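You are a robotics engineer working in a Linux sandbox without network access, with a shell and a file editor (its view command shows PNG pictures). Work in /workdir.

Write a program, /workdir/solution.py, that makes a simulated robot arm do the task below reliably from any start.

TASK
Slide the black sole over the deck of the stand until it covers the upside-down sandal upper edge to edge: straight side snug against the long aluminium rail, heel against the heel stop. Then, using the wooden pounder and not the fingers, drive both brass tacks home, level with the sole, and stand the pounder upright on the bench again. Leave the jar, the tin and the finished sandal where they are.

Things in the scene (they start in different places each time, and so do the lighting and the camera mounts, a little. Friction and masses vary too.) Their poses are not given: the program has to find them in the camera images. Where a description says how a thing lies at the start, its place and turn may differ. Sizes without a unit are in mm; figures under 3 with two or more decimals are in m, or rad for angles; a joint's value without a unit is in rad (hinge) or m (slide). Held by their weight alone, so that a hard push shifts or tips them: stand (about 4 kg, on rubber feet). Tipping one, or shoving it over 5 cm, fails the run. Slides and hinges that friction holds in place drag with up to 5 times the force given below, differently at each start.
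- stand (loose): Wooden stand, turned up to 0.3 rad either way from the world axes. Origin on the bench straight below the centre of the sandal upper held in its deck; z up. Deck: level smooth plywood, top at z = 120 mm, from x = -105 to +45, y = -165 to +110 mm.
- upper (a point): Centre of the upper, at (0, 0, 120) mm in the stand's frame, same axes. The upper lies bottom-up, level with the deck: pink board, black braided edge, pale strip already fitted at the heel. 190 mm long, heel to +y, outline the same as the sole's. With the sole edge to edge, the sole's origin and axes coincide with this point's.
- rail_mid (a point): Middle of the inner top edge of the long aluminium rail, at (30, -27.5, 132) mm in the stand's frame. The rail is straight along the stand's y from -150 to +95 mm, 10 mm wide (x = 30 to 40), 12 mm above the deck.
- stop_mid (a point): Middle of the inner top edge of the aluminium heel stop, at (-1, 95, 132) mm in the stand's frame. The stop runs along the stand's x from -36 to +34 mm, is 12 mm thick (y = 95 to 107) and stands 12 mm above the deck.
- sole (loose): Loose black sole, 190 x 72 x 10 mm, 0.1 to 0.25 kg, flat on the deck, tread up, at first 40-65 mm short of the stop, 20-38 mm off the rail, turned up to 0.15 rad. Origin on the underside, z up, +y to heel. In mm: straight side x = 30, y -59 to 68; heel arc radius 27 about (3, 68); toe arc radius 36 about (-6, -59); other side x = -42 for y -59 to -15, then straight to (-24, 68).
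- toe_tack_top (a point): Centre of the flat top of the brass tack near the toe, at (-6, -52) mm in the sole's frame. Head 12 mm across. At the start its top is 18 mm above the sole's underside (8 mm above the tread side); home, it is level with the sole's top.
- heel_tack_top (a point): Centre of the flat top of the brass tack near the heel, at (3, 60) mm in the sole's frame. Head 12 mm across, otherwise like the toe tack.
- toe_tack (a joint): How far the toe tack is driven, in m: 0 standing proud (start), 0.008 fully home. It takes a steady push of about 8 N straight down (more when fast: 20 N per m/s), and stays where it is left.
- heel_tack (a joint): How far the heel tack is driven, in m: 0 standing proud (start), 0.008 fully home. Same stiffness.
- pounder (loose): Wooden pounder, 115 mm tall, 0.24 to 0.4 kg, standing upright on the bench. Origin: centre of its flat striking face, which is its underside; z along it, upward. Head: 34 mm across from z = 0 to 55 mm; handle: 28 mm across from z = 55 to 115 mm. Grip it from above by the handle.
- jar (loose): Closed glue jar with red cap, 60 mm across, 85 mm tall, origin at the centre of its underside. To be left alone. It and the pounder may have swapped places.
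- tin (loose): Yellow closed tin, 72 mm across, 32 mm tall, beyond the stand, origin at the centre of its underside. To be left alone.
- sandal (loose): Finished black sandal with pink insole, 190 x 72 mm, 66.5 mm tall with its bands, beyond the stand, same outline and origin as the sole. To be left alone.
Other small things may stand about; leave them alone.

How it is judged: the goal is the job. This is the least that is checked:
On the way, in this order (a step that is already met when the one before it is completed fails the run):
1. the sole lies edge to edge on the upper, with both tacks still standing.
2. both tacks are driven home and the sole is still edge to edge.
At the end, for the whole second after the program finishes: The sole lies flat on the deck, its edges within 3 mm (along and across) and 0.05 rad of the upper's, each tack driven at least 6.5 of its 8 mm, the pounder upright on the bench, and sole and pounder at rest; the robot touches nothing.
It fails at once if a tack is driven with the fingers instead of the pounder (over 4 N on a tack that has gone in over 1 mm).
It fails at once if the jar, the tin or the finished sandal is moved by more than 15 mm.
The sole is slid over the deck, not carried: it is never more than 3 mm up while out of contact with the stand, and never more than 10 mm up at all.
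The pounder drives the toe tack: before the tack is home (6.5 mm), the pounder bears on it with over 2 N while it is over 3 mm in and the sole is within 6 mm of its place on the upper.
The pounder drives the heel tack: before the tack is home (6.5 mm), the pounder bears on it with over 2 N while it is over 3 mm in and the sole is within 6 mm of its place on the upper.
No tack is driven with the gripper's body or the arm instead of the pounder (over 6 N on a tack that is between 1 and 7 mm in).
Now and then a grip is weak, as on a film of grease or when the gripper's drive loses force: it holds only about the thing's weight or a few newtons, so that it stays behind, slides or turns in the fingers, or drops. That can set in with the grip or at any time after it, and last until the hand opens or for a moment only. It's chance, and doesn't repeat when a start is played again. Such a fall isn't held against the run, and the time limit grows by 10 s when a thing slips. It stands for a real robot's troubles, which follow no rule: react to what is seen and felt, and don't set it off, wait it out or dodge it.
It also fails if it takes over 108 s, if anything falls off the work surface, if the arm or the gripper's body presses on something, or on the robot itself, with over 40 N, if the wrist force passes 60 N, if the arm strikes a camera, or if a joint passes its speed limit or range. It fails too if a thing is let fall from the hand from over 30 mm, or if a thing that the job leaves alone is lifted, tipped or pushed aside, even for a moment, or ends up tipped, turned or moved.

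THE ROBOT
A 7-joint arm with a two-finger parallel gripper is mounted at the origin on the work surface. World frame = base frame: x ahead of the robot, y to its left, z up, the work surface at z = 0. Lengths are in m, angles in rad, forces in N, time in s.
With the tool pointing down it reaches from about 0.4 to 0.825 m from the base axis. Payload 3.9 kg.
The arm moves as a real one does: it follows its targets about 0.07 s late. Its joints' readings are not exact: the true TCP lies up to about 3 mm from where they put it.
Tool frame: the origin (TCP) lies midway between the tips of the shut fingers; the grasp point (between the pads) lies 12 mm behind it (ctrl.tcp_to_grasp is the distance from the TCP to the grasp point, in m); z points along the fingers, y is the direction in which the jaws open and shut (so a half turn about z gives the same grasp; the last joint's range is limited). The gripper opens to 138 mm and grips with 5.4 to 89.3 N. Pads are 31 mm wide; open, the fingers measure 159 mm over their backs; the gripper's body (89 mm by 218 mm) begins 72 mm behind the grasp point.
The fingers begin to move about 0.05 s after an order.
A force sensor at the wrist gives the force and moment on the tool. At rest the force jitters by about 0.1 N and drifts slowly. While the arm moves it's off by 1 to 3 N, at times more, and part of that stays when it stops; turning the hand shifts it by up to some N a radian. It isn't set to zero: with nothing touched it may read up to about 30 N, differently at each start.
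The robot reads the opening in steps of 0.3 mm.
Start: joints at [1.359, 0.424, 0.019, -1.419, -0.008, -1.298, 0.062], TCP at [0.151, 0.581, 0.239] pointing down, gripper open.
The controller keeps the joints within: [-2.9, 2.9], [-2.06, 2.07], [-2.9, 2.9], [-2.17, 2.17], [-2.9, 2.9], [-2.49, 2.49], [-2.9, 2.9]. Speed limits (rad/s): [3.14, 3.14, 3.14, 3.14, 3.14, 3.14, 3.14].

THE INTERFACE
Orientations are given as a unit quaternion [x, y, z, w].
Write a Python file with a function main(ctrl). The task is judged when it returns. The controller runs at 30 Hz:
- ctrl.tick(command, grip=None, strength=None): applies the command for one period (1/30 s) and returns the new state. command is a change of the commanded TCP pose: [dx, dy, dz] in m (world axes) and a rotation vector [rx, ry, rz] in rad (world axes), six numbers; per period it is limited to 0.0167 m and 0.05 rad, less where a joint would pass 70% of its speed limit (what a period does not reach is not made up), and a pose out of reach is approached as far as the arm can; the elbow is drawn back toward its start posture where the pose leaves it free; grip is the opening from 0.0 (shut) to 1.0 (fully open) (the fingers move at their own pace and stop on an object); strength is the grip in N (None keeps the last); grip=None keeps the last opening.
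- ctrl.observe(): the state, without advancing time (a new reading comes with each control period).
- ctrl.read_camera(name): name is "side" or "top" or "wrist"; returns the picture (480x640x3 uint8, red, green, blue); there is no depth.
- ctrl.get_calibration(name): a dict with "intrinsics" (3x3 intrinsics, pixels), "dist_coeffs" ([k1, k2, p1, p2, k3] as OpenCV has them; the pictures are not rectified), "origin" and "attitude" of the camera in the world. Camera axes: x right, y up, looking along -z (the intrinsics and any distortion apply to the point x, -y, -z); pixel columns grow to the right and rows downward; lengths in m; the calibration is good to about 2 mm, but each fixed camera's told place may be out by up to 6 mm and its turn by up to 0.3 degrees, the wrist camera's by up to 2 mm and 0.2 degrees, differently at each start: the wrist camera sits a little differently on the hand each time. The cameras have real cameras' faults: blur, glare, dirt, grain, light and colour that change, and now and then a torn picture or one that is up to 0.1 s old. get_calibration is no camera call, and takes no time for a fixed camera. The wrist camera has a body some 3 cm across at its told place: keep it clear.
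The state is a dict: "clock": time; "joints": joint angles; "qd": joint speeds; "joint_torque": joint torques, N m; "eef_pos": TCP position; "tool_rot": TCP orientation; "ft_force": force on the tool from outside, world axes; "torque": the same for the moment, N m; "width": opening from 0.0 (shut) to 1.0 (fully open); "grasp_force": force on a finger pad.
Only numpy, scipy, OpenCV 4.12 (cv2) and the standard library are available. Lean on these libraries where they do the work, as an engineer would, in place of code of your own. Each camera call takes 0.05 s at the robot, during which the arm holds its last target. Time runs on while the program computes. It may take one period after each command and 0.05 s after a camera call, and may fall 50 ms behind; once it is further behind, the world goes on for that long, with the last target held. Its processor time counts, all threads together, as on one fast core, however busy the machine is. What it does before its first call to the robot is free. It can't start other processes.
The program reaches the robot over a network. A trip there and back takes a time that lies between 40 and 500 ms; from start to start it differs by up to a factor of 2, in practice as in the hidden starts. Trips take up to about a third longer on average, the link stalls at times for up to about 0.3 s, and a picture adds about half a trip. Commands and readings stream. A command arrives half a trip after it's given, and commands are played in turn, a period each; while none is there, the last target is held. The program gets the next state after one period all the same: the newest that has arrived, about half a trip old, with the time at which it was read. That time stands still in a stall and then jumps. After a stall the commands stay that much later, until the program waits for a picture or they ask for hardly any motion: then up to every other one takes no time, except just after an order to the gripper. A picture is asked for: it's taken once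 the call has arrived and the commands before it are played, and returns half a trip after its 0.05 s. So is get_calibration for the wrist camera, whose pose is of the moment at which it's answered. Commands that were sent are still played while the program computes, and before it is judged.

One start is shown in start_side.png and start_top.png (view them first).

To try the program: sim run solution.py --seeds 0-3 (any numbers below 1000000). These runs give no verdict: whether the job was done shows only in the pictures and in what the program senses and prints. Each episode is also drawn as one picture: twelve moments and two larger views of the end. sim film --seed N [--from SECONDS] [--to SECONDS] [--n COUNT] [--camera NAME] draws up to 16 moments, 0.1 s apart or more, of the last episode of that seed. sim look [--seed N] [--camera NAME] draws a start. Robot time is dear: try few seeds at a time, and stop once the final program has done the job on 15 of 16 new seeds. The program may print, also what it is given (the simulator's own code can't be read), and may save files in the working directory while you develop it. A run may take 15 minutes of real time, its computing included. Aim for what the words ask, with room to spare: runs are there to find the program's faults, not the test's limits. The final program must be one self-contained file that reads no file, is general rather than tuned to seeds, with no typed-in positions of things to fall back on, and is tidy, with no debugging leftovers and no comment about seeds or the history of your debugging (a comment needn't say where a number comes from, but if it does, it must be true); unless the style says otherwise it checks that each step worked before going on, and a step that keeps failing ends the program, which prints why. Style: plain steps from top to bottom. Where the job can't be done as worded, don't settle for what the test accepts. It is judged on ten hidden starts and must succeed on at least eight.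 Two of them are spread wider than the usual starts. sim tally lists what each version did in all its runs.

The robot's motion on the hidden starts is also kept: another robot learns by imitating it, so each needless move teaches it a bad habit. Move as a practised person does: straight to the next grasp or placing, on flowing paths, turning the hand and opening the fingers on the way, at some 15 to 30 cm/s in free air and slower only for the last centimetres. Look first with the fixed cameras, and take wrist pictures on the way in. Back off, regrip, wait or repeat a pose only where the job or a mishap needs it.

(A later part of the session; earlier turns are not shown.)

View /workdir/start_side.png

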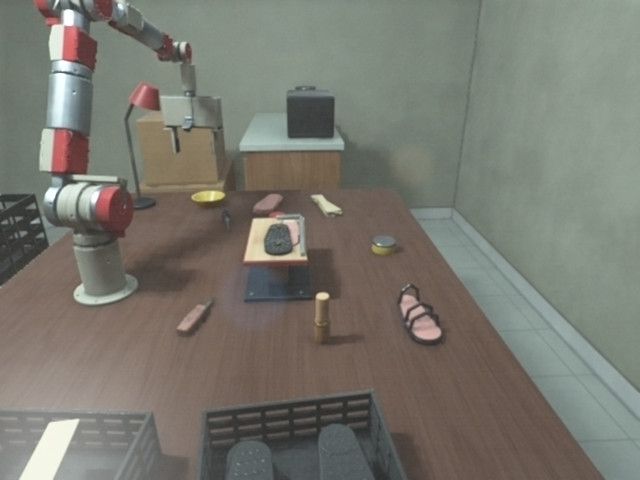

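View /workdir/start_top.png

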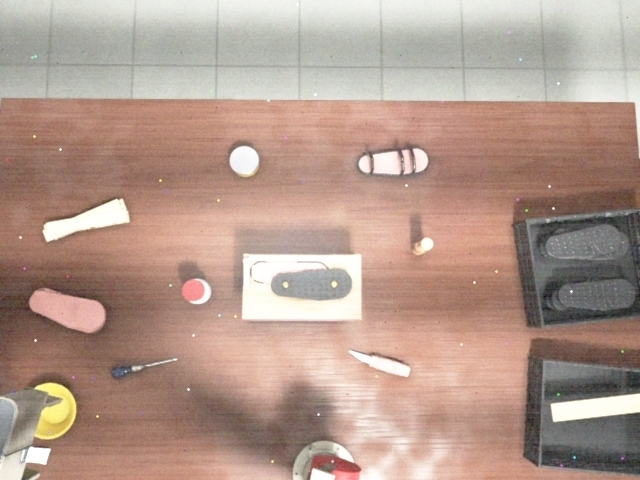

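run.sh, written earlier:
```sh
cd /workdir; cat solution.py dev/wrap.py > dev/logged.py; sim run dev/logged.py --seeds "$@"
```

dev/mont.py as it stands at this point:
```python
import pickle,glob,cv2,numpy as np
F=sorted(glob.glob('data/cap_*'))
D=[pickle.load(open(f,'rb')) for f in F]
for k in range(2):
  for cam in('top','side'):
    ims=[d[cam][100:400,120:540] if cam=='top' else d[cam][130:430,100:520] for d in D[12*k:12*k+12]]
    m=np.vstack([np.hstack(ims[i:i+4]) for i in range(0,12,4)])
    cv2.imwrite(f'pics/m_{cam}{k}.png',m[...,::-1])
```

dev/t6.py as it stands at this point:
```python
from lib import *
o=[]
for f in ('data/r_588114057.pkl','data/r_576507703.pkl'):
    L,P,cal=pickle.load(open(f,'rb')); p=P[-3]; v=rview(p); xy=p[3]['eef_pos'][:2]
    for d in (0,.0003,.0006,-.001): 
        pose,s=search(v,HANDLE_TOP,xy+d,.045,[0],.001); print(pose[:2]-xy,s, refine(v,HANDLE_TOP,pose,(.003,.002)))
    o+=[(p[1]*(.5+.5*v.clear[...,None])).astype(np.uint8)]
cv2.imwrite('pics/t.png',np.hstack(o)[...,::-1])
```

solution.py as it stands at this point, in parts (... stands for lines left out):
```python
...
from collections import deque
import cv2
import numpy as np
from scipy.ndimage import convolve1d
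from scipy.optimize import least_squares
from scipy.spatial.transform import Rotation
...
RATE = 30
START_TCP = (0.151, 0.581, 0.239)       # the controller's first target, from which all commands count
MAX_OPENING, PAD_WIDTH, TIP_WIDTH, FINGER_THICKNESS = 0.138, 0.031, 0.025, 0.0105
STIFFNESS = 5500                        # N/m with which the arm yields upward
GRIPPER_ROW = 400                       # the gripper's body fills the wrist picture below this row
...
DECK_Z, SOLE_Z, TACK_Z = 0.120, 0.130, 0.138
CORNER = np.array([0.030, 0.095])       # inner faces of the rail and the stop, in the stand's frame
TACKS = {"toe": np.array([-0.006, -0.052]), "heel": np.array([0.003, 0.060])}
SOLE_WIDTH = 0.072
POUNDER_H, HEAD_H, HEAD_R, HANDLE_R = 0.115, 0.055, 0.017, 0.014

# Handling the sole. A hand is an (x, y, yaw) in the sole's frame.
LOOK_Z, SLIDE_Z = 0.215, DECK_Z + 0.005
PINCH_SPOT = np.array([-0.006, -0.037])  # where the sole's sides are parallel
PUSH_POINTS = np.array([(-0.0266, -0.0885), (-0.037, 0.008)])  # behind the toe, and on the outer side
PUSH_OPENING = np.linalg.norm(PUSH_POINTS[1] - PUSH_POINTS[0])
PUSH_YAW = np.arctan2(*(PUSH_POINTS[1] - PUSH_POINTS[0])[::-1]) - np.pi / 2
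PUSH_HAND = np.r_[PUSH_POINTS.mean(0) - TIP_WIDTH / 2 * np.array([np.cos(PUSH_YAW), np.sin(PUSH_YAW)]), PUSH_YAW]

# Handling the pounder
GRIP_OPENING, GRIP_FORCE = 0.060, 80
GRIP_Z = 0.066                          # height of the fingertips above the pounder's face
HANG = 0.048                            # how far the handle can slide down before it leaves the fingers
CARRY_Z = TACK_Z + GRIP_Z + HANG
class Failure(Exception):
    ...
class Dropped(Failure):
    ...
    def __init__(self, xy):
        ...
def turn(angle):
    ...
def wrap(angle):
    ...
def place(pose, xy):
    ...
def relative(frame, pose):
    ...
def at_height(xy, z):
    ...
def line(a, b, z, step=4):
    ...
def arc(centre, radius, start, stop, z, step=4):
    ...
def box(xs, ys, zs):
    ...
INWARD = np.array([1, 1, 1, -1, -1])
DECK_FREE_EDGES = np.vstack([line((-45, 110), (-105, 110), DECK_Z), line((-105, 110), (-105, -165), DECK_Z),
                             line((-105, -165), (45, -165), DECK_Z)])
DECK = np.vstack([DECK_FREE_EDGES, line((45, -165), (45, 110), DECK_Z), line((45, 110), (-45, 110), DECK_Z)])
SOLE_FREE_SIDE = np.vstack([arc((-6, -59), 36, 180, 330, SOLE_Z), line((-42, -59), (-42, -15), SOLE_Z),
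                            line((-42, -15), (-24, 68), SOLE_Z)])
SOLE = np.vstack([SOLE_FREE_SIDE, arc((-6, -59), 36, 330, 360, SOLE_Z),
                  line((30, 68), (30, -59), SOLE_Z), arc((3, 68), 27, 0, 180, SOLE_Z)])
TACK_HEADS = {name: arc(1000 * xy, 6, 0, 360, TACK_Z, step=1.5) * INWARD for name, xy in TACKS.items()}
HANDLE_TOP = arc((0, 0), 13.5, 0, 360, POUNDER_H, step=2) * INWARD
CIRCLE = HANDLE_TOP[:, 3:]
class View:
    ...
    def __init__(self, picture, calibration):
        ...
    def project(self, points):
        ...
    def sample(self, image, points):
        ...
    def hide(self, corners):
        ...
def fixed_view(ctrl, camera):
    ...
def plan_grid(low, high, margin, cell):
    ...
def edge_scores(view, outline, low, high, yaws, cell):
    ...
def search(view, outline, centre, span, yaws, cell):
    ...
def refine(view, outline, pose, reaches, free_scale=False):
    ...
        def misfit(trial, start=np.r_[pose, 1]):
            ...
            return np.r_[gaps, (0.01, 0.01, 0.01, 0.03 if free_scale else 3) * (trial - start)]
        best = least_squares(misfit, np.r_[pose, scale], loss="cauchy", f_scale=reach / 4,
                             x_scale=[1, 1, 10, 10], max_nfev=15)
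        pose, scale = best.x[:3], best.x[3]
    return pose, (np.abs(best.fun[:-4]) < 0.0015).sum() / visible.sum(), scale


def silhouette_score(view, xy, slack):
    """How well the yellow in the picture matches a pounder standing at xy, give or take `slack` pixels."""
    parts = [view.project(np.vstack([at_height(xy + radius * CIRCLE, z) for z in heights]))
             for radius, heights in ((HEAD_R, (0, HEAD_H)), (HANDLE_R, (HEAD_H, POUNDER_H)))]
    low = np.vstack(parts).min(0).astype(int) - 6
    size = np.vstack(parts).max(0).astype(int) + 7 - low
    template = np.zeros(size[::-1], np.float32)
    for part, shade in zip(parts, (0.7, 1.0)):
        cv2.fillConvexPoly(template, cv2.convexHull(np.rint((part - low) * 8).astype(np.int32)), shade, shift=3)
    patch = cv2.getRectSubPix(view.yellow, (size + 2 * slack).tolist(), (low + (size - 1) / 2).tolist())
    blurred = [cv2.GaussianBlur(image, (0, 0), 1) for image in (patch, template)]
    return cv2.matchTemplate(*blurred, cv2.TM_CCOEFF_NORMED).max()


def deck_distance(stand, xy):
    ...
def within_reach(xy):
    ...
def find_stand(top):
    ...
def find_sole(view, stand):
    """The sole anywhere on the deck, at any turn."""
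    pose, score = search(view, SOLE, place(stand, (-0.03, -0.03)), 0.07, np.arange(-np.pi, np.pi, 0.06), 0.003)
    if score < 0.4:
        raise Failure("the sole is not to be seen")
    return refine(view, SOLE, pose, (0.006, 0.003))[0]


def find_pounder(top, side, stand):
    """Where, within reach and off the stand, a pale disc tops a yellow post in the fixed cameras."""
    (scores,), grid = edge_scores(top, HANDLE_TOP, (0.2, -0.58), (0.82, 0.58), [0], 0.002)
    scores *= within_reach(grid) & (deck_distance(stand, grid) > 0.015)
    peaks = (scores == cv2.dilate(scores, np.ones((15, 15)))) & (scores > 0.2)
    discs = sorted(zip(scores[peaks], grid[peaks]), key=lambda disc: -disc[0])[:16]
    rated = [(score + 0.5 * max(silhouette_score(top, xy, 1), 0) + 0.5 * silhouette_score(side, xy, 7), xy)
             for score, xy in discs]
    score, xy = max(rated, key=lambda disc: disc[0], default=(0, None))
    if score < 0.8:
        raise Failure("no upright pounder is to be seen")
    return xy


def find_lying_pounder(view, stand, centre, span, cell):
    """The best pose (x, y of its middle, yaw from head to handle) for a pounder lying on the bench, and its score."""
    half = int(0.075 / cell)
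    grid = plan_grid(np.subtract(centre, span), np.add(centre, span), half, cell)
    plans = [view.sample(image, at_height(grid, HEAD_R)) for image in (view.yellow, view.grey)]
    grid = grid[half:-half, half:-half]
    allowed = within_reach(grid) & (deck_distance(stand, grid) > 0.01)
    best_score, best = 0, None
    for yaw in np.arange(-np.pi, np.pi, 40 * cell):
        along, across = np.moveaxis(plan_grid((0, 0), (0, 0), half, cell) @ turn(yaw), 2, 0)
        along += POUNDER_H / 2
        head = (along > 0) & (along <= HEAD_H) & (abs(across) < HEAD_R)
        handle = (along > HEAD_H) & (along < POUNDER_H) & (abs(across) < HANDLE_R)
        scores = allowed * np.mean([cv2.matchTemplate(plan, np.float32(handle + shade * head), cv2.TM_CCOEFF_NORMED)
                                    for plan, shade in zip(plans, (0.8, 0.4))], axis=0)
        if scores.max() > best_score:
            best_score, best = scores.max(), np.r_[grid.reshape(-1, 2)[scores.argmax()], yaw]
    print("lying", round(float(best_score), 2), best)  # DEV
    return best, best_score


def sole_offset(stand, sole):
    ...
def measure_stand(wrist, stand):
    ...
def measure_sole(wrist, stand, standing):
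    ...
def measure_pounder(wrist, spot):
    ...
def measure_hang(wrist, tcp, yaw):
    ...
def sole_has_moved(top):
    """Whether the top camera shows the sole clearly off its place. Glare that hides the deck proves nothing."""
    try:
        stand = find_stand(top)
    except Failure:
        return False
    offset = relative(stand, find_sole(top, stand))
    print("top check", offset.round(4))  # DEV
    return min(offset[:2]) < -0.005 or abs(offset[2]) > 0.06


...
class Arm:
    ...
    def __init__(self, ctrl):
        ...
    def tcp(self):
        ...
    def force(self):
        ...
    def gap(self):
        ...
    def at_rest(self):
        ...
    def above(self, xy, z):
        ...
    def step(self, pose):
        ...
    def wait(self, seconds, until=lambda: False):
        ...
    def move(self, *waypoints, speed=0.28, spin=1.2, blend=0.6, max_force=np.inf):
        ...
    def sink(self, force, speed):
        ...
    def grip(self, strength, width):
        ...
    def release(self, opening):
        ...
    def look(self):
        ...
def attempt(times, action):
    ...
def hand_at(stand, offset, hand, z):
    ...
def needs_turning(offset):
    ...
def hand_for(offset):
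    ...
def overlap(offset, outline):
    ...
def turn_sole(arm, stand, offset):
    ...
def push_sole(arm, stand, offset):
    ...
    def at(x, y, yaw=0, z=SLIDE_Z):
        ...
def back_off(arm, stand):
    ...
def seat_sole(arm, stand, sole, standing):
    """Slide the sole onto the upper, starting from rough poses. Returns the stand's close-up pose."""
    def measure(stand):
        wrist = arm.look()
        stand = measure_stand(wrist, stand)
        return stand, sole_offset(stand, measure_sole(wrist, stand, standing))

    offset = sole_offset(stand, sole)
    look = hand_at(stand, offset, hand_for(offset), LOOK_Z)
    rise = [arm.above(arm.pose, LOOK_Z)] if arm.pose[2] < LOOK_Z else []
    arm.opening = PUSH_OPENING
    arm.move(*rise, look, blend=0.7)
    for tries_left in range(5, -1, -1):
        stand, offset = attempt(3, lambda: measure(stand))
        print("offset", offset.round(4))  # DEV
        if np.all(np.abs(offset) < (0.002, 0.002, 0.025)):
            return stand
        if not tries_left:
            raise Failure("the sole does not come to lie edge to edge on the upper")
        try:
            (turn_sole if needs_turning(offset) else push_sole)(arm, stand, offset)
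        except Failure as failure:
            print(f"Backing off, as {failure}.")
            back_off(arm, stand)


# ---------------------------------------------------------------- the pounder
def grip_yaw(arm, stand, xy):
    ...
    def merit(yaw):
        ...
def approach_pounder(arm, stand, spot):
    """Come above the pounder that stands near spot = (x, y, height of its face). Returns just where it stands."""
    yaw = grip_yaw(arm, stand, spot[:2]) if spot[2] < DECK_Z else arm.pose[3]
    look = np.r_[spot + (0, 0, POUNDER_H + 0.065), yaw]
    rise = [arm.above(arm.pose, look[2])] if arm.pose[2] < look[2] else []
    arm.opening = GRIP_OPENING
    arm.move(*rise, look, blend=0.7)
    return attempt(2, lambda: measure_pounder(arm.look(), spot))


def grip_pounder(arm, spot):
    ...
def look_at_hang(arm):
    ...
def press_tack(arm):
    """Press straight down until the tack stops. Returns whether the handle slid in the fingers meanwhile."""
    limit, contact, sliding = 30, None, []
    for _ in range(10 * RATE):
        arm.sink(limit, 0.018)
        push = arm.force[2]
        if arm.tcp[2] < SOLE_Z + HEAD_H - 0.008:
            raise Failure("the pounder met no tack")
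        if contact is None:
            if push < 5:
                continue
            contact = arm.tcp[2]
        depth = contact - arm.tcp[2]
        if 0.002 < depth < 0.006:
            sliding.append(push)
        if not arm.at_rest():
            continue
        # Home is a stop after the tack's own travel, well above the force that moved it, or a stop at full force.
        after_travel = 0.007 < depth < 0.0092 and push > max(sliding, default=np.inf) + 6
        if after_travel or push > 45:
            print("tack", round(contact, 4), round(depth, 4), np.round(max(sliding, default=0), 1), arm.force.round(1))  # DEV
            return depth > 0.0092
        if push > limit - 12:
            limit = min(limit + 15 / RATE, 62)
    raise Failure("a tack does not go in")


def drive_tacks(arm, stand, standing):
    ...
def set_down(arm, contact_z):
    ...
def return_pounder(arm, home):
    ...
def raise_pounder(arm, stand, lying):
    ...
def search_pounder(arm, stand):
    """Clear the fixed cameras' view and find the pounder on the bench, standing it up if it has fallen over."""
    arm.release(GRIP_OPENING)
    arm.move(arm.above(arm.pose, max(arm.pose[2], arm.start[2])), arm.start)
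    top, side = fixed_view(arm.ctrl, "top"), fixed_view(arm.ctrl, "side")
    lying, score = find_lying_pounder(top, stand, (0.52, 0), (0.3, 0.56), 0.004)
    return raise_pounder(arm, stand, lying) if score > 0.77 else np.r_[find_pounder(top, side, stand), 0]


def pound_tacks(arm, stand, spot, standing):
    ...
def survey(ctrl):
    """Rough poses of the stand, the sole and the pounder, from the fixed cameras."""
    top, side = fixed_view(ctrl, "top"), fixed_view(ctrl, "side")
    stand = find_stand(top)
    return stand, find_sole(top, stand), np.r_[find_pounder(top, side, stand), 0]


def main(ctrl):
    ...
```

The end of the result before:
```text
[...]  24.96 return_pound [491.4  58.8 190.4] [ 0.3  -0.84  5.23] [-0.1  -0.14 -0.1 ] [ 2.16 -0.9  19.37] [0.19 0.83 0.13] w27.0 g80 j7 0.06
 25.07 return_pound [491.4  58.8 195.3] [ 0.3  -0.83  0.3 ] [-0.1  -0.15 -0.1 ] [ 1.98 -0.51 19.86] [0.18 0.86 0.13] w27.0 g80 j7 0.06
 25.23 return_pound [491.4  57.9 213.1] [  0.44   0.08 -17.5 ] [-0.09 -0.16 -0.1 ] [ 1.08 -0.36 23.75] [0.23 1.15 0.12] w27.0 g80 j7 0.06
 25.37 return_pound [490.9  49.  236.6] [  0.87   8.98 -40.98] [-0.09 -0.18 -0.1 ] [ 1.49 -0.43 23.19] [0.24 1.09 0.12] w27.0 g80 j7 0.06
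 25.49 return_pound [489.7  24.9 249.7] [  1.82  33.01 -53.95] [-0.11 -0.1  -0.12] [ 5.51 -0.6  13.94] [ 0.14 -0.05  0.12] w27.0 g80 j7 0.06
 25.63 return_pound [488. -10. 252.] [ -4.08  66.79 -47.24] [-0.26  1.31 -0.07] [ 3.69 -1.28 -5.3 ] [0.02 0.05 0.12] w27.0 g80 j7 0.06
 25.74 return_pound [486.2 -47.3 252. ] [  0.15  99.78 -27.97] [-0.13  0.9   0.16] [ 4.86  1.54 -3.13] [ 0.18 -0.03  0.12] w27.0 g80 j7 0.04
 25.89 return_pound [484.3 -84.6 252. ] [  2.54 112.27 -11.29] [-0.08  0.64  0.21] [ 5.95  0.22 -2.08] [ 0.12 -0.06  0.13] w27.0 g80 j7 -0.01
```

```bash
cd /workdir && python3 - <<'EOF'
s=open('solution.py').read()
a='''        if push > limit - 12:
            limit = min(limit + 15 / RATE, 62)'''
assert a in s
s=s.replace(a,'''        if push > 0.6 * limit:
            limit = min(limit + 10 / RATE, 68)''')
open('solution.py','w').write(s)
EOF
for c in "68 85 20" "48 62 3"; do set -- $c; (cat solution.py; echo "A,B=$1,$2"; cat dev/inject.py) > dev/exp4.py; sim run dev/exp4.py --seeds $3; done
```

```text
seed 20: ran (34.72 s, 0.96 s of it while the program computed)
  peaks (forces smoothed over 0.04 s; joint_speed as a share of its limit): {'wrist_N': 44.67, 'joint_speed': 0.27}
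  printed:
    deck fit 0.98 1.0 [0.0006 0.0067 0.0017]
    sole fit 0.83
    offset [-0.0304 -0.0629  0.1456]
    deck fit 0.94 1.009 [ 0.0003  0.0006 -0.0026]
    sole fit 1.00
    offset [ 0.0001 -0.0004  0.0008]
    pounder 0.83 1.00 [0.0019 0.0079]
    hang [-0.003 -0.001  0.07 ] 0.63 0.49
    tack 0.2138 0.0004 0 [-8.2  3.1 45. ]
    The handle slid in the fingers: taking a new grip.
    tack 0.2038 0.0081 10.2 [-2.3  0.8 20.7]
    hang [-0.002  0.     0.068] 0.57 0.44
    pounder 0.83 1.00 [-0.0003 -0.0008]
    top check [-0.0008 -0.      0.0129]
    Done: the sole lies on the upper, both tacks are home and the pounder stands on the bench.
seed 20 drawn, picture: /workdir/pics/film_89_20.png
1 run
seed 3: ran (57.23 s, 1.19 s of it while the program computed)
  peaks (forces smoothed over 0.04 s; joint_speed as a share of its limit): {'wrist_N': 10.65, 'joint_speed': 0.39}
  printed:
    deck fit 1.00 1.0 [-0.0008  0.0051 -0.0014]
    sole fit 0.88
    offset [-0.0361 -0.0537 -0.1015]
    deck fit 1.00 1.009 [ 0.0008 -0.0004 -0.0028]
    sole fit 0.69
    offset [-0.0003 -0.0003 -0.0022]
    pounder 0.77 0.86 [-0.0005  0.0045]
    hang [-0.004  0.002  0.066] 0.45 0.39
    Going back for it, as the pounder slipped out of the fingers.
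    pounder 0.41 0.64 [ 0.0341 -0.0373]
    Once more, as the wrist camera sees no upright pounder.
    pounder 0.41 0.67 [ 0.034  -0.0375]
    Fetching the pounder anew, as the wrist camera sees no upright pounder.
    lying 0.41 [ 0.308      -0.56        1.17840735]
    pounder 0.80 0.76 [0.0225 0.0181]
    Fetching the pounder anew, as the fingers closed to 1 mm instead of 28 mm.
    lying 0.42 [ 0.304      -0.56        1.33840735]
    pounder 0.80 0.79 [0.0215 0.0167]
    Fetching the pounder anew, as the fingers closed to 1 mm instead of 28 mm.
    lying 0.42 [ 0.304      -0.56        1.33840735]
    pounder 0.80 0.79 [0.023  0.0175]
    Fetching the pounder anew, as the fingers closed to 1 mm instead of 28 mm.
    Stopped, as the work with the pounder keeps going wrong.
seed 3 drawn, picture: /workdir/pics/film_90_3.png
1 run
```

View /workdir/pics/film_90_3.png

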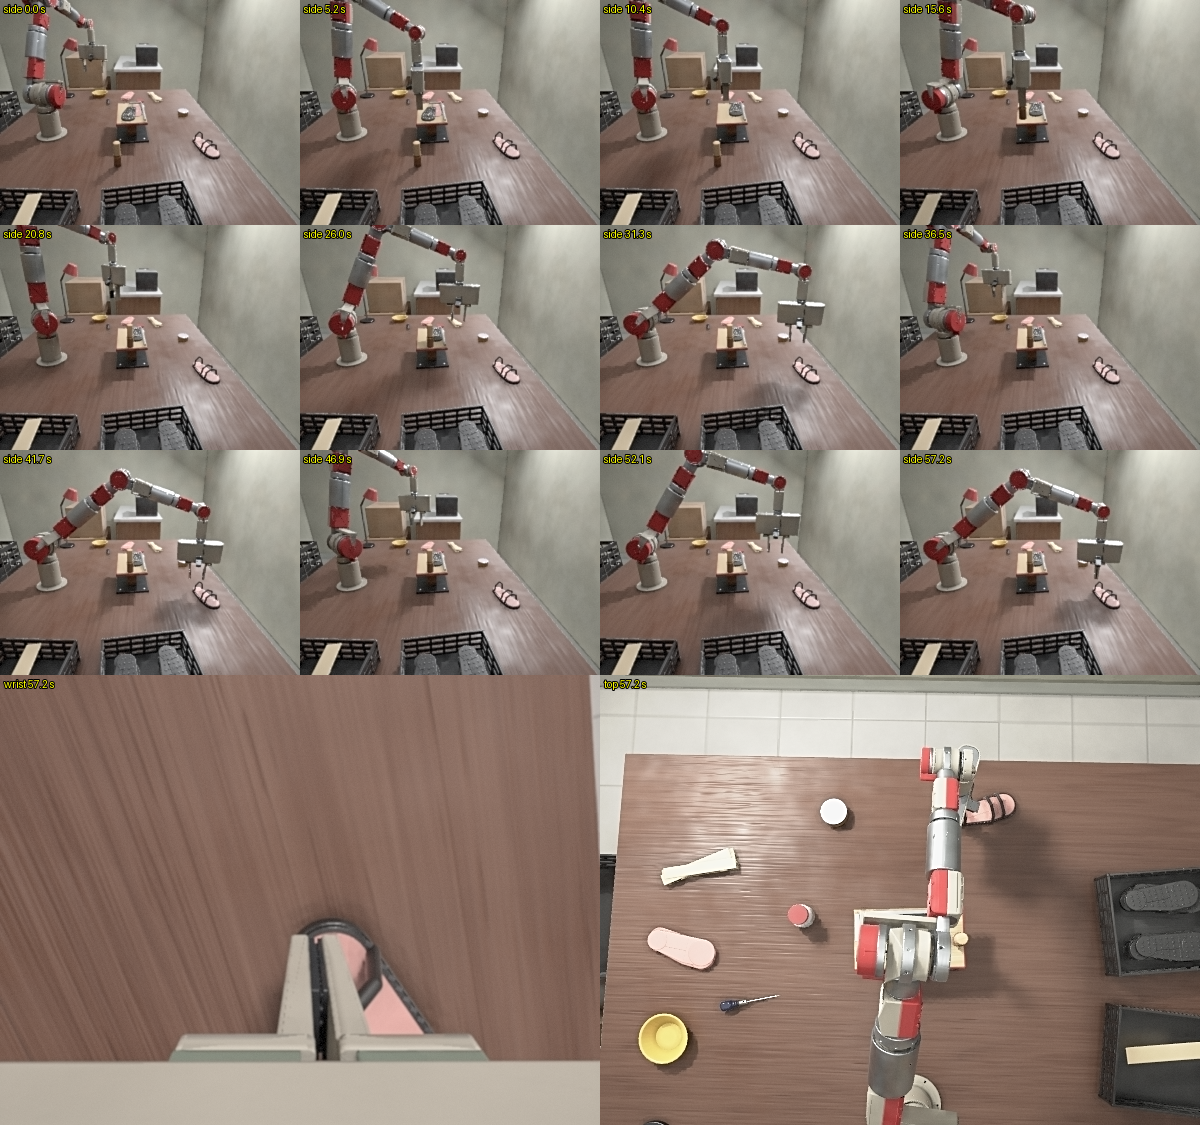

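```bash
cd /workdir && cat dev/lib.py | head -30; ls data/looks | head -4; ls data/looks | wc -l; ls data/r_*.pkl | wc -l; sed -n 1,30p dev/t9.py
```

```text
import sys;sys.path.insert(0,'.')
from solution import *
import pickle,glob
np.set_printoptions(precision=4,suppress=True,linewidth=200)
def draw(im,v,outl,pose,col,k=1,off=0):
    for u in v.project(at_height(place(pose,outl[:,:2]),outl[:,2])): cv2.circle(im,tuple(np.rint((u-off+.5)*k-.5).astype(int)),1,col,-1)
def wview(p,cal):
    s=p[3];tool=Rotation.from_quat(s['tool_rot'])
    m=Rotation.from_matrix(np.array([[3.59065935e-04,-9.60905505e-01,-2.76876291e-01],[9.99999798e-01,4.90161693e-04,-4.04271549e-04],[5.24180909e-04,-2.76876090e-01,9.60905487e-01]])*[1,-1,-1])
    return View(p[1],{**p[2],'origin':s['eef_pos']+tool.apply([0.08178,-0.0067,-0.17965]),'attitude':(tool*m).as_quat()})
class Fake:
    def __init__(s,p): s.p=p
    def read_camera(s,n): return s.p[1]
    def observe(s): return s.p[3]
    def tick(s,*a,**k): return s.p[3]
    def get_calibration(s,n):
        v=wview(s.p,None); return {**s.p[2],'origin':v.origin,'attitude':Rotation.from_matrix(v.axes*[1,-1,-1]).as_quat()}
def rview(p): return Arm(Fake(p)).look()
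top_100.png
top_101.png
top_102.png
top_103.png
60
61
from lib import *
import io,contextlib,time
for f in sorted(glob.glob('data/r_*'),key=lambda f:__import__('os').path.getmtime(f))[8:]:
    L,P,cal=pickle.load(open(f,'rb'))
    top=View(P[0][1],P[0][2]); st=find_stand(top); so=find_sole(top,st); out=[]
    for k,p in enumerate([p for p in P if p[0]=='wrist' and p[3]['width']>.55 and p[3]['eef_pos'][2]>.2]):
        b=io.StringIO()
        with contextlib.redirect_stdout(b):
          try:
            w=rview(p); c=st; st=measure_stand(w,st); c=measure_sole(w,st,list(TACKS))
          except Failure: pass
        out.append('%s %s'%(['/'.join(l.split()[2:4]) for l in b.getvalue().splitlines() if 'fit' in l],(relative(st,c)*[1e3,1e3,100]).round(1)))
    print(f[7:-4],*out)
```

```bash
cd /workdir && cat > dev/t11.py <<'EOF'
from lib import *
import io,contextlib
seen=set()
def rate(top,side,stand):
    (scores,), grid = edge_scores(top, HANDLE_TOP, (0.2, -0.58), (0.82, 0.58), [0], 0.002)
    scores *= within_reach(grid) & (deck_distance(stand, grid) > 0.015)
    peaks = (scores == cv2.dilate(scores, np.ones((15, 15)))) & (scores > 0.2)
    discs = sorted(zip(scores[peaks], grid[peaks]), key=lambda disc: -disc[0])[:16]
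    r=[(s,silhouette_score(top,xy,1),silhouette_score(side,xy,7),xy) for s,xy in discs]
    r.sort(key=lambda d:-(d[0]+.5*max(d[1],0)+.5*d[2])); return r
def show(n,top,side,P=None):
    st=find_stand(top); key=tuple(st[:2].round(2))+(round(st[2],1),)
    if key in seen: return
    seen.add(key); r=rate(top,side,st)
    ws=''
    print(n,' | '.join('%.2f (%.2f %.2f %.2f) %s'%(d[0]+.5*max(d[1],0)+.5*d[2],*d[:3],d[3].round(2)) for d in r[:2]))
for f in sorted(glob.glob('data/cap_*')):
    d=pickle.load(open(f,'rb')); show(f[5:],View(d['top'],d['top_cal']),View(d['side'],d['side_cal']))
for f in sorted(glob.glob('data/r_*')):
    x=pickle.load(open(f,'rb')); P=x[1]
    if len(P)>1 and P[1][0]=='side': show(f[5:],View(P[0][1],P[0][2]),View(P[1][1],P[1][2]))
print('wrist')
for f in sorted(glob.glob('data/r_*')):
    P=pickle.load(open(f,'rb'))[1]; o=[]
    for p in P:
        if p[0]=='wrist' and .4<p[3]['width']<.47 and .16<p[3]['eef_pos'][2]<.19:
            w=rview(p)
            with contextlib.redirect_stdout(io.StringIO()):
                try: s=measure_pounder(w,np.r_[p[3]['eef_pos'][:2],0]); o.append(round(float(silhouette_score(w,s[:2],3)),2))
                except Failure: o.append('F')
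    print(o,end=' ')
EOF
PYTHONPATH=dev python3 dev/t11.py
```

```text
Traceback (most recent call last):
  File "/workdir/dev/t11.py", line 1, in <module>
    from lib import *
  File "/workdir/dev/lib.py", line 2, in <module>
    from solution import *
  File "/workdir/solution.py", line 4, in <module>
    import cv2
ModuleNotFoundError: No module named 'cv2'
```

```bash
cd /workdir && echo $PYTHONPATH; python3 dev/t11.py
```

```text
cap_1799222634045184887.pkl 1.53 (0.91 0.93 0.31) [0.52 0.33] | 0.96 (0.62 0.44 0.25) [0.64 0.51]
cap_1799222634315867328.pkl 1.68 (0.79 0.94 0.85) [ 0.53 -0.34] | 0.90 (0.74 -0.35 0.31) [ 0.73 -0.06]
cap_1799222651221839015.pkl 1.65 (0.80 0.95 0.75) [ 0.38 -0.29] | 0.88 (0.75 -0.42 0.27) [ 0.76 -0.1 ]
cap_1799222651550065834.pkl 1.77 (0.83 0.94 0.94) [ 0.54 -0.28] | 0.93 (0.74 -0.03 0.38) [ 0.74 -0.01]
cap_1799222652759478978.pkl 1.67 (0.79 0.93 0.83) [ 0.43 -0.37] | 1.02 (0.78 -0.40 0.49) [ 0.74 -0.06]
cap_1799222653187891308.pkl 1.60 (0.85 0.93 0.58) [0.42 0.42] | 0.92 (0.75 -0.31 0.33) [ 0.76 -0.08]
cap_1799222656433953599.pkl 1.68 (0.87 0.90 0.73) [0.39 0.36] | 0.94 (0.77 -0.43 0.32) [ 0.74 -0.04]
cap_1799222656829015962.pkl 1.72 (0.85 0.93 0.80) [ 0.52 -0.31] | 0.92 (0.74 0.03 0.31) [ 0.76 -0.13]
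cap_1799222658316431767.pkl 1.72 (0.91 0.81 0.80) [ 0.34 -0.38] | 0.89 (0.71 -0.43 0.35) [ 0.78 -0.07]
cap_1799222659188590517.pkl 1.14 (0.46 0.52 0.84) [ 0.5  -0.35] | 1.06 (0.58 0.12 0.84) [ 0.51 -0.38]
cap_1799222661797594962.pkl 1.50 (0.87 0.89 0.36) [0.48 0.29] | 0.89 (0.47 0.49 0.36) [0.65 0.49]
cap_1799222662241013057.pkl 1.06 (0.48 0.46 0.70) [0.55 0.29] | 0.92 (0.56 -0.24 0.72) [0.56 0.31]
cap_1799222663587191488.pkl 1.79 (0.83 0.96 0.95) [0.41 0.25] | 0.99 (0.82 -0.38 0.34) [ 0.73 -0.02]
cap_1799222664826264968.pkl 1.73 (0.86 0.82 0.91) [0.44 0.25] | 0.83 (0.56 0.14 0.40) [0.62 0.48]
cap_1799222667174127597.pkl 1.73 (0.86 0.90 0.83) [0.51 0.25] | 0.89 (0.71 -0.16 0.36) [ 0.75 -0.1 ]
cap_1799222667360407658.pkl 1.73 (0.86 0.95 0.78) [0.39 0.32] | 0.93 (0.76 -0.46 0.35) [ 0.75 -0.1 ]
cap_1799222668950439335.pkl 1.48 (0.74 0.93 0.54) [0.53 0.44] | 0.90 (0.75 -0.39 0.30) [ 0.73 -0.11]
cap_1799222670575524793.pkl 1.51 (0.84 0.53 0.82) [0.4  0.34] | 0.98 (0.75 -0.41 0.45) [ 0.71 -0.03]
cap_1799222672439907291.pkl 1.59 (0.77 0.86 0.79) [0.38 0.27] | 0.77 (0.64 -0.37 0.26) [ 0.72 -0.09]
cap_1799222673129299169.pkl 1.65 (0.83 0.96 0.68) [0.52 0.35] | 0.86 (0.78 -0.36 0.16) [ 0.71 -0.08]
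cap_1799222674148305432.pkl 1.71 (0.86 0.82 0.87) [ 0.47 -0.31] | 0.88 (0.71 -0.28 0.35) [ 0.75 -0.1 ]
cap_1799222675760256327.pkl 1.67 (0.86 0.96 0.68) [ 0.48 -0.32] | 0.91 (0.77 -0.45 0.27) [ 0.79 -0.06]
cap_1799222677092208151.pkl 1.66 (0.86 0.70 0.89) [0.52 0.38] | 0.81 (0.75 -0.35 0.11) [ 0.72 -0.1 ]
cap_1799222677656470796.pkl 1.73 (0.83 0.91 0.90) [0.39 0.31] | 0.77 (0.62 -0.12 0.29) [ 0.75 -0.09]
r_680485776.pkl 1.70 (0.86 0.94 0.73) [ 0.56 -0.38] | 0.91 (0.50 0.56 0.26) [0.64 0.51]
r_703783411.pkl 1.67 (0.88 0.77 0.83) [ 0.33 -0.41] | 0.91 (0.71 -0.41 0.40) [ 0.72 -0.07]
r_708676058.pkl 1.83 (0.88 0.97 0.93) [0.49 0.39] | 0.87 (0.77 -0.32 0.21) [ 0.74 -0.09]
wrist
[0.79, 0.8] [] [0.8, 0.83] [0.27, 0.27] [0.86, 0.86] [] [0.76, 0.77] [] [] [] [0.89, 0.89, 0.89] [0.8, 0.79] [0.88, 0.89] [0.87, 0.87] [0.85, 0.84] [0.74, 0.72] [0.8, 0.8] [] [0.8, 0.8] [0.86, 0.82] [0.58, 0.61] [0.8, 0.8] [0.9, 0.9] [] [] [0.88, 0.89] [0.43, 0.37] [0.79, 0.79] [0.85, 0.85] [0.58, 0.61] [] [0.89, 0.9] [-0.1, -0.15] [0.64, 0.57] [0.82, 0.83] [0.9, 0.91] [-0.07, -0.09] [0.27, 0.26] [0.9, 0.91] [-0.37, -0.29] [0.45, 0.62] [0.74, 0.76] [0.88, 0.9] [0.44, 0.24] [] [0.81, 0.82] [0.78, 0.79] [] [] [] [] [] [] [0.85, 0.45] [0.25] [0.25, 0.28] [-0.1, -0.13] [0.8, 0.82] [0.31, 0.47] [0.87] [-0.07]
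```

```bash
cd /workdir && cat > dev/t12.py <<'EOF'
from lib import *
d=pickle.load(open(sorted(glob.glob('data/cap_*'))[0],'rb'))
tiles=[]
for f in sorted(glob.glob('data/looks/*')):
    im=cv2.imread(f)[...,::-1]; top=View(im,d['top_cal'])
    try: stand=find_stand(top)
    except Failure: print(f,'nostand'); continue
    (scores,), grid = edge_scores(top, HANDLE_TOP, (0.2, -0.58), (0.82, 0.58), [0], 0.002)
    scores *= within_reach(grid) & (deck_distance(stand, grid) > 0.015)
    peaks = (scores == cv2.dilate(scores, np.ones((15, 15)))) & (scores > 0.2)
    discs = sorted(zip(scores[peaks], grid[peaks]), key=lambda disc: -disc[0])[:16]
    r=[(s,silhouette_score(top,xy,1),xy) for s,xy in discs]; r.sort(key=lambda d:-(d[0]+.5*d[1]))
    if r[0][1]<.65:
        print(f,*['(%.2f %.2f %s)'%(a,b,c.round(2)) for a,b,c in r[:4]])
        im=im.copy()
        for k,(a,b,c) in enumerate(r[:3]): cv2.circle(im,tuple(top.project(np.r_[c,.115]).astype(int)),16,[(255,0,0),(0,160,0),(0,0,255)][k],1)
        tiles.append(im)
while len(tiles)%3: tiles.append(tiles[0]*0)
cv2.imwrite('pics/t.png',np.vstack([np.hstack(tiles[i:i+3]) for i in range(0,len(tiles),3)])[...,::-1])
EOF
python3 dev/t12.py
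```

```text
data/looks/top_105.png (0.82 0.57 [0.48 0.34]) (0.45 0.22 [ 0.73 -0.16]) (0.57 -0.01 [ 0.7  -0.15]) (0.46 0.05 [0.64 0.48])
data/looks/top_116.png (0.63 0.41 [0.5  0.33]) (0.37 0.34 [0.77 0.21]) (0.48 0.10 [ 0.71 -0.21]) (0.48 -0.01 [ 0.46 -0.26])
data/looks/top_118.png (0.78 0.06 [0.55 0.32]) (0.71 -0.32 [ 0.79 -0.1 ]) (0.54 0.01 [ 0.74 -0.23]) (0.56 -0.12 [ 0.48 -0.33])
data/looks/top_119.png (0.83 0.64 [ 0.46 -0.44]) (0.48 0.26 [0.66 0.48]) (0.50 0.15 [0.63 0.46]) (0.57 -0.09 [0.49 0.3 ])
data/looks/top_131.png (0.73 0.17 [ 0.39 -0.32]) (0.46 0.38 [ 0.35 -0.58]) (0.46 0.28 [ 0.35 -0.56]) (0.70 -0.34 [ 0.71 -0.1 ])
data/looks/top_132.png (0.85 0.28 [0.44 0.3 ]) (0.38 0.32 [0.21 0.45]) (0.58 -0.14 [ 0.41 -0.27]) (0.72 -0.45 [ 0.74 -0.1 ])
data/looks/top_135.png (0.80 0.41 [0.48 0.24]) (0.40 0.34 [ 0.68 -0.17]) (0.58 -0.07 [ 0.43 -0.24]) (0.45 0.13 [0.61 0.49])
```

```bash
cd /workdir && python3 - <<'EOF'
s=open('solution.py').read()
def rep(a,b):
    global s
    assert s.count(a)==1,(s.count(a),a)
    s=s.replace(a,b)
rep('''def silhouette_score(view, xy, slack):
    """How well the yellow in the picture matches a pounder standing at xy, give or take `slack` pixels."""
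    parts = [view.project(np.vstack([at_height(xy + radius * CIRCLE, z) for z in heights]))''',
'''def silhouette_score(view, spot, slack):
    """How well the yellow in the picture matches a pounder standing at a spot, give or take `slack` pixels."""
    parts = [view.project(spot + np.vstack([at_height(radius * CIRCLE, z) for z in heights]))''')
a=s.index("def find_pounder("); b=s.index("def find_lying_pounder(")
s=s[:a]+'''def find_pounder(top, side, stand, levels, least_score):
    """The spot (x, y, height of its face) where a pale disc tops a yellow post, on one of the given levels."""
    rated = []
    for level in levels:
        (scores,), grid = edge_scores(top, HANDLE_TOP + (0, 0, level, 0, 0), (0.2, -0.58), (0.82, 0.58), [0], 0.002)
        distance = deck_distance(stand, grid)
        scores *= within_reach(grid) & (distance > 0.015 if level < DECK_Z else distance == 0)
        peaks = (scores == cv2.dilate(scores, np.ones((15, 15)))) & (scores > 0.2)
        discs = sorted(zip(scores[peaks], at_height(grid[peaks], level)), key=lambda disc: -disc[0])[:16]
        rated += [(score + (silhouette_score(top, spot, 1) + silhouette_score(side, spot, 7)) / 2, spot)
                  for score, spot in discs]
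    score, spot = max(rated, key=lambda disc: disc[0], default=(0, None))
    print("upright", round(score, 2), spot)  # DEV
    if score < least_score:
        raise Failure("no upright pounder is to be seen")
    return spot


'''+s[b:]
rep("np.r_[find_pounder(top, side, stand), 0]\n\n\ndef pound","find_pounder(top, side, stand, (0, SOLE_Z), 1.1)\n\n\ndef pound")
rep("np.r_[find_pounder(top, side, stand), 0]","find_pounder(top, side, stand, (0,), 0.8)")
rep("find the pounder on the bench, standing it up if it has fallen over.","find the pounder, standing it up if it lies on the bench.")
rep('''    arm.move(arm.above(arm.pose, max(arm.pose[2], arm.start[2])), arm.start)
''','''    height = SOLE_Z + POUNDER_H + 0.03
    arm.move(arm.above(arm.pose, height), np.r_[arm.start[:2], height, arm.start[3]])
''')
rep('''    rise = [arm.above(arm.pose, look[2])] if arm.pose[2] < look[2] else []
''','''    rise = [arm.above(arm.pose, look[2])] if arm.pose[2] < look[2] else []
''')
open('solution.py','w').write(s)
EOF
for c in "48 62 3" "30 44 12"; do set -- $c; (cat solution.py; echo "A,B=$1,$2"; cat dev/inject.py) > dev/exp4.py; sim run dev/exp4.py --seeds $3; done
```

```text
seed 3: ran (70.58 s, 1.85 s of it while the program computed)
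  peaks (forces smoothed over 0.04 s; joint_speed as a share of its limit): {'wrist_N': 27.95, 'joint_speed': 0.58}
  printed:
    upright 1.65 [ 0.384 -0.292  0.   ]
    deck fit 1.00 1.0 [-0.0008  0.0051 -0.0011]
    sole fit 0.88
    offset [-0.0362 -0.0537 -0.1018]
    deck fit 1.00 1.009 [ 0.0008 -0.0003 -0.0031]
    sole fit 0.70
    offset [-0.0003 -0.0002 -0.0025]
    pounder 0.77 0.86 [-0.0005  0.0043]
    hang [-0.004  0.002  0.066] 0.45 0.38
    Going back for it, as the pounder slipped out of the fingers.
    pounder 0.41 0.64 [ 0.0341 -0.0375]
    Once more, as the wrist camera sees no upright pounder.
    pounder 0.41 0.67 [ 0.034  -0.0375]
    Fetching the pounder anew, as the wrist camera sees no upright pounder.
    lying 0.42 [ 0.308      -0.56        1.17840735]
    upright 1.16 [ 0.436 -0.104  0.13 ]
    pounder 0.75 0.83 [0.0011 0.0016]
    hang [-0.002  0.001  0.078] 0.54 0.45
    tack 0.2127 0.0081 12.5 [-4.3  0.8 24.4]
    The handle slid in the fingers: taking a new grip.
    tack 0.2042 0.0081 12.5 [-4.4  0.5 23.6]
    hang [-0.002  0.     0.068] 0.56 0.44
    pounder 0.78 0.86 [ 0.0002 -0.0009]
    The sole may have shifted: taking a closer look.
    deck fit 1.00 1.002 [-0.0012 -0.0001 -0.0008]
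    sole fit 0.84
    offset [-0.0036 -0.0036 -0.0086]
    deck fit 1.00 1.01 [0.0011 0.0003 0.0013]
    sole fit 0.87
    offset [-0.0044 -0.0036 -0.0088]
    deck fit 1.00 1.009 [-0.0004  0.0014  0.0016]
    sole fit 0.85
    offset [-0.0042 -0.0034 -0.0069]
    deck fit 1.00 1.01 [-0.      0.0003 -0.0001]
    sole fit 1.00
    offset [-0.0045 -0.0046 -0.008 ]
    deck fit 1.00 1.009 [-0.0004  0.0003 -0.    ]
    sole fit 0.98
    offset [-0.0044 -0.0043 -0.0075]
    deck fit 1.00 1.009 [-0.0006  0.0001 -0.0001]
    sole fit 0.98
    offset [-0.0045 -0.0045 -0.0043]
    Stopped, as the sole does not come to lie edge to edge on the upper.
seed 3 drawn, picture: /workdir/pics/film_91_3.png
1 run
seed 12: ran (46.02 s, 1.11 s of it while the program computed)
  peaks (forces smoothed over 0.04 s; joint_speed as a share of its limit): {'wrist_N': 18.99, 'joint_speed': 0.26}
  printed:
    upright 1.79 [0.406 0.254 0.   ]
    deck fit 1.00 1.006 [0.0002 0.0006 0.0012]
    sole fit 0.97
    offset [-0.0387 -0.0314 -0.0419]
    deck fit 1.00 1.009 [ 0.0003 -0.0002 -0.0018]
    sole fit 0.99
    offset [-0.0003 -0.0003  0.0005]
    pounder 0.85 1.00 [-0.0032  0.0007]
    Going back for it, as the pounder slipped out of the fingers.
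    pounder 0.47 0.33 [0.0393 0.0103]
    Once more, as the wrist camera sees no upright pounder.
    pounder 0.40 0.33 [0.0392 0.0104]
    Fetching the pounder anew, as the wrist camera sees no upright pounder.
    lying 0.63 [0.432      0.216      1.49840735]
    upright 1.78 [0.432 0.24  0.   ]
    pounder 0.83 1.00 [-0.0012 -0.004 ]
    hang [0.004 0.    0.066] 0.54 0.46
    tack 0.2036 0.008 12.0 [-1.6  0.8 18.8]
    tack 0.2036 0.0081 11.8 [-3.   0.9 18.4]
    hang [0.004 0.    0.066] 0.56 0.43
    pounder 0.84 1.00 [0.0008 0.0054]
    The sole may have shifted: taking a closer look.
    deck fit 1.00 1.006 [-0.0011  0.003   0.0047]
    sole fit 0.98
    offset [-0.0002  0.      0.0019]
    Done: the sole lies on the upper, both tacks are home and the pounder stands on the bench.
seed 12 drawn, picture: /workdir/pics/film_92_12.png
1 run
```

View /workdir/pics/film_91_3.png

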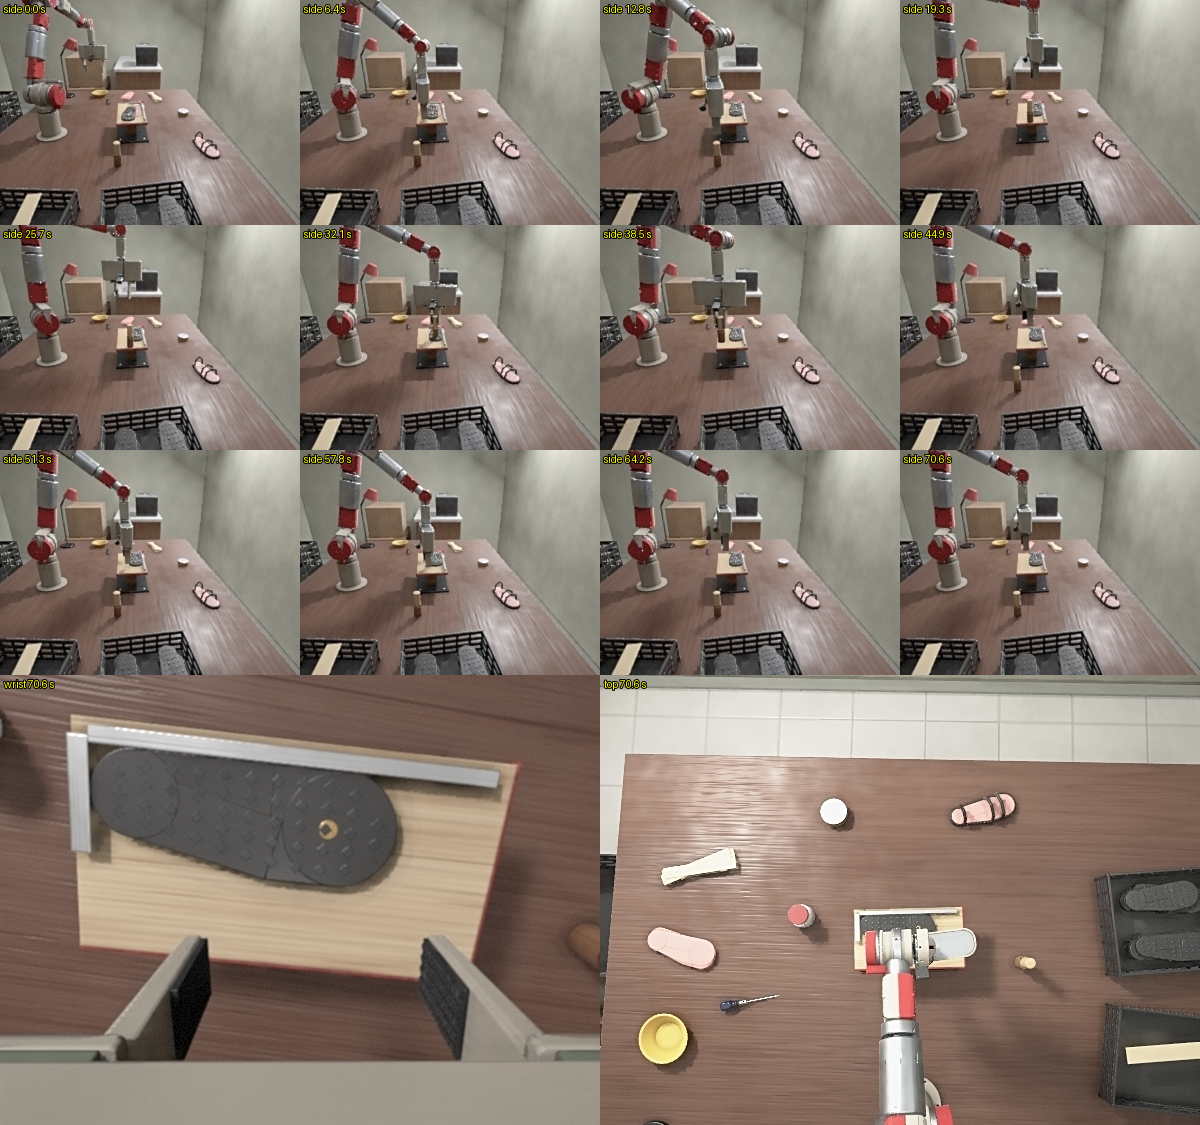

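```bash
cd /workdir && python3 - <<'EOF'
s=open('solution.py').read()
def rep(a,b):
    global s
    assert s.count(a)==1,(s.count(a),a)
    s=s.replace(a,b)
rep('''    for tries_left in range(5, -1, -1):
        stand, offset = attempt(3, lambda: measure(stand))
        print("offset", offset.round(4))  # DEV
        if np.all(np.abs(offset) < (0.002, 0.002, 0.025)):
            return stand
        if not tries_left:
            raise Failure("the sole does not come to lie edge to edge on the upper")
        try:
            (turn_sole if needs_turning(offset) else push_sole)(arm, stand, offset)
        except Failure as failure:
            print(f"Backing off, as {failure}.")
            back_off(arm, stand)
''','''    stand, offset = attempt(3, lambda: measure(stand))
    for _ in range(5):
        print("offset", offset.round(4))  # DEV
        try:
            (turn_sole if needs_turning(offset) else push_sole)(arm, stand, offset)
        except Failure as failure:
            print(f"Backing off, as {failure}.")
            back_off(arm, stand)
        stand, offset = attempt(3, lambda: measure(stand))
        if np.all(np.abs(offset) < (SEATED if standing else SEATED_BY_EDGE)):
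            print("seated", offset.round(4))  # DEV
            return stand
    raise Failure("the sole does not come to lie edge to edge on the upper")
''')
rep("return min(offset[:2]) < -0.005 or abs(offset[2]) > 0.06","return offset[0] < -SEATED_BY_EDGE[0] or offset[1] < -SEATED_BY_EDGE[1] or abs(offset[2]) > SEATED_BY_EDGE[2]")
rep('''LOOK_Z, SLIDE_Z = 0.215, DECK_Z + 0.005
''','''LOOK_Z, SLIDE_Z = 0.215, DECK_Z + 0.005
SEATED = (0.002, 0.002, 0.025)          # allowed offset from the upper, measured by the standing tacks
SEATED_BY_EDGE = (0.006, 0.006, 0.06)   # the same, measured by the outline alone, which a shadow can widen
''')
rep('''return offset[0] < -SEATED_BY_EDGE[0] or offset[1] < -SEATED_BY_EDGE[1] or abs(offset[2]) > SEATED_BY_EDGE[2]''',
'''return np.any((-offset[0], -offset[1], abs(offset[2])) > SEATED_BY_EDGE)''')
rep("SEATED = (0.002, 0.002, 0.025)          #","SEATED = np.array([0.002, 0.002, 0.025])  #")
rep("SEATED_BY_EDGE = (0.006, 0.006, 0.06)   #","SEATED_BY_EDGE = np.array([0.006, 0.006, 0.06])  #")
open('solution.py','w').write(s)
EOF
sh dev/run.sh 30-33
```

```text
seed 30: ran (40.27 s, 1.17 s of it while the program computed)
  peaks (forces smoothed over 0.04 s; joint_speed as a share of its limit): {'wrist_N': 23.5, 'joint_speed': 0.37}
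  printed:
    upright 1.82 [ 0.422 -0.372  0.   ]
    deck fit 1.00 1.0 [ 0.0059  0.0024 -0.0039]
    sole fit 0.86
    offset [-0.0413 -0.0314  3.1737]
    deck fit 1.00 1.0 [-0.002   0.0021  0.0009]
    sole fit 0.98
    offset [-0.028  -0.0322 -0.0014]
    deck fit 0.93 1.003 [ 0.0011 -0.0007 -0.0024]
    sole fit 1.00
    seated [-0.0003 -0.      0.0021]
    pounder 0.67 0.95 [0.0056 0.0012]
    hang [-0.001  0.     0.07 ] 0.47 0.44
    tack 0.2055 0.008 12.6 [-2.5  1.2 21.6]
    tack 0.2055 0.0082 12.7 [-3.7  0.3 23.5]
    hang [-0.001  0.     0.07 ] 0.52 0.41
    pounder 0.57 0.69 [ 0.0013 -0.0005]
    top check [0.0002 0.002  0.0014]
    Done: the sole lies on the upper, both tacks are home and the pounder stands on the bench.
    data/r_549126409.pkl
seed 31: ran (32.87 s, 0.97 s of it while the program computed)
  peaks (forces smoothed over 0.04 s; joint_speed as a share of its limit): {'wrist_N': 19.73, 'joint_speed': 0.34}
  printed:
    upright 1.67 [0.376 0.296 0.   ]
    deck fit 1.00 1.0 [-0.0061  0.0002  0.0005]
    sole fit 0.81
    offset [-0.0257 -0.0641 -0.0973]
    deck fit 1.00 1.006 [ 0.0006 -0.0017 -0.0027]
    sole fit 0.99
    seated [-0.0002  0.0002  0.0016]
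    pounder 0.84 0.98 [-0.0077 -0.0005]
    hang [ 0.    -0.001  0.066] 0.58 0.38
    tack 0.2034 0.0081 12.5 [-1.4 -0.6 18.6]
    tack 0.2034 0.0081 13.1 [-2.5 -0.5 19.3]
    hang [-0.002 -0.002  0.07 ] 0.6 0.46
    pounder 0.84 0.98 [ 0.0009 -0.0002]
    top check [-0.0003  0.0008 -0.0001]
    Done: the sole lies on the upper, both tacks are home and the pounder stands on the bench.
    data/r_542157667.pkl
seed 32: ran (40.79 s, 1.18 s of it while the program computed)
  peaks (forces smoothed over 0.04 s; joint_speed as a share of its limit): {'wrist_N': 22.38, 'joint_speed': 0.37}
  printed:
    upright 1.75 [ 0.56  -0.256  0.   ]
    deck fit 0.92 1.0 [ 0.0028 -0.0003 -0.0028]
    sole fit 0.99
    offset [-0.0442 -0.0561  3.0408]
    deck fit 1.00 1.005 [-0.0009 -0.0059 -0.0013]
    sole fit 0.93
    offset [-0.0306 -0.0224  0.0148]
    deck fit 1.00 1.009 [0.0013 0.0003 0.0004]
    sole fit 0.89
    seated [-0.0004 -0.0002  0.0037]
    pounder 0.85 1.00 [ 0.0029 -0.0062]
    hang [-0.002  0.     0.068] 0.53 0.45
    tack 0.2032 0.008 12.6 [-1.6  0.7 19. ]
    tack 0.2033 0.0081 13.1 [-1.4  0.7 19.2]
    hang [-0.002  0.     0.068] 0.55 0.46
    pounder 0.84 0.98 [0.0005 0.0005]
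    top check [ 0.0007 -0.0016  0.0051]
    Done: the sole lies on the upper, both tacks are home and the pounder stands on the bench.
    data/r_547827392.pkl
seed 33: ran (34.03 s, 0.97 s of it while the program computed)
  peaks (forces smoothed over 0.04 s; joint_speed as a share of its limit): {'wrist_N': 17.23, 'joint_speed': 0.22}
  printed:
    upright 1.71 [0.39  0.332 0.   ]
    deck fit 1.00 1.0 [0.0036 0.0025 0.    ]
    sole fit 0.78
    offset [-0.0275 -0.0562  0.0114]
    deck fit 0.98 1.005 [ 0.0008 -0.0018 -0.0042]
    sole fit 0.96
    seated [-0.     -0.0003 -0.0002]
    pounder 0.72 1.00 [ 0.0021 -0.0008]
    hang [-0.003  0.     0.07 ] 0.6 0.46
    tack 0.2038 0.0081 12.0 [-2.1  1.1 18.6]
    tack 0.2038 0.0081 12.2 [-3.3  0.4 18.3]
    hang [-0.003  0.     0.07 ] 0.57 0.42
    pounder 0.71 1.00 [-0.0001  0.0015]
    top check [ 0.0001  0.0001 -0.0023]
    Done: the sole lies on the upper, both tacks are home and the pounder stands on the bench.
    data/r_543239060.pkl
seed 30 drawn, picture: /workdir/pics/film_96_30.png
seed 31 drawn, picture: /workdir/pics/film_96_31.png
seed 32 drawn, picture: /workdir/pics/film_96_32.png
seed 33 drawn, picture: /workdir/pics/film_96_33.png
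4 run
```

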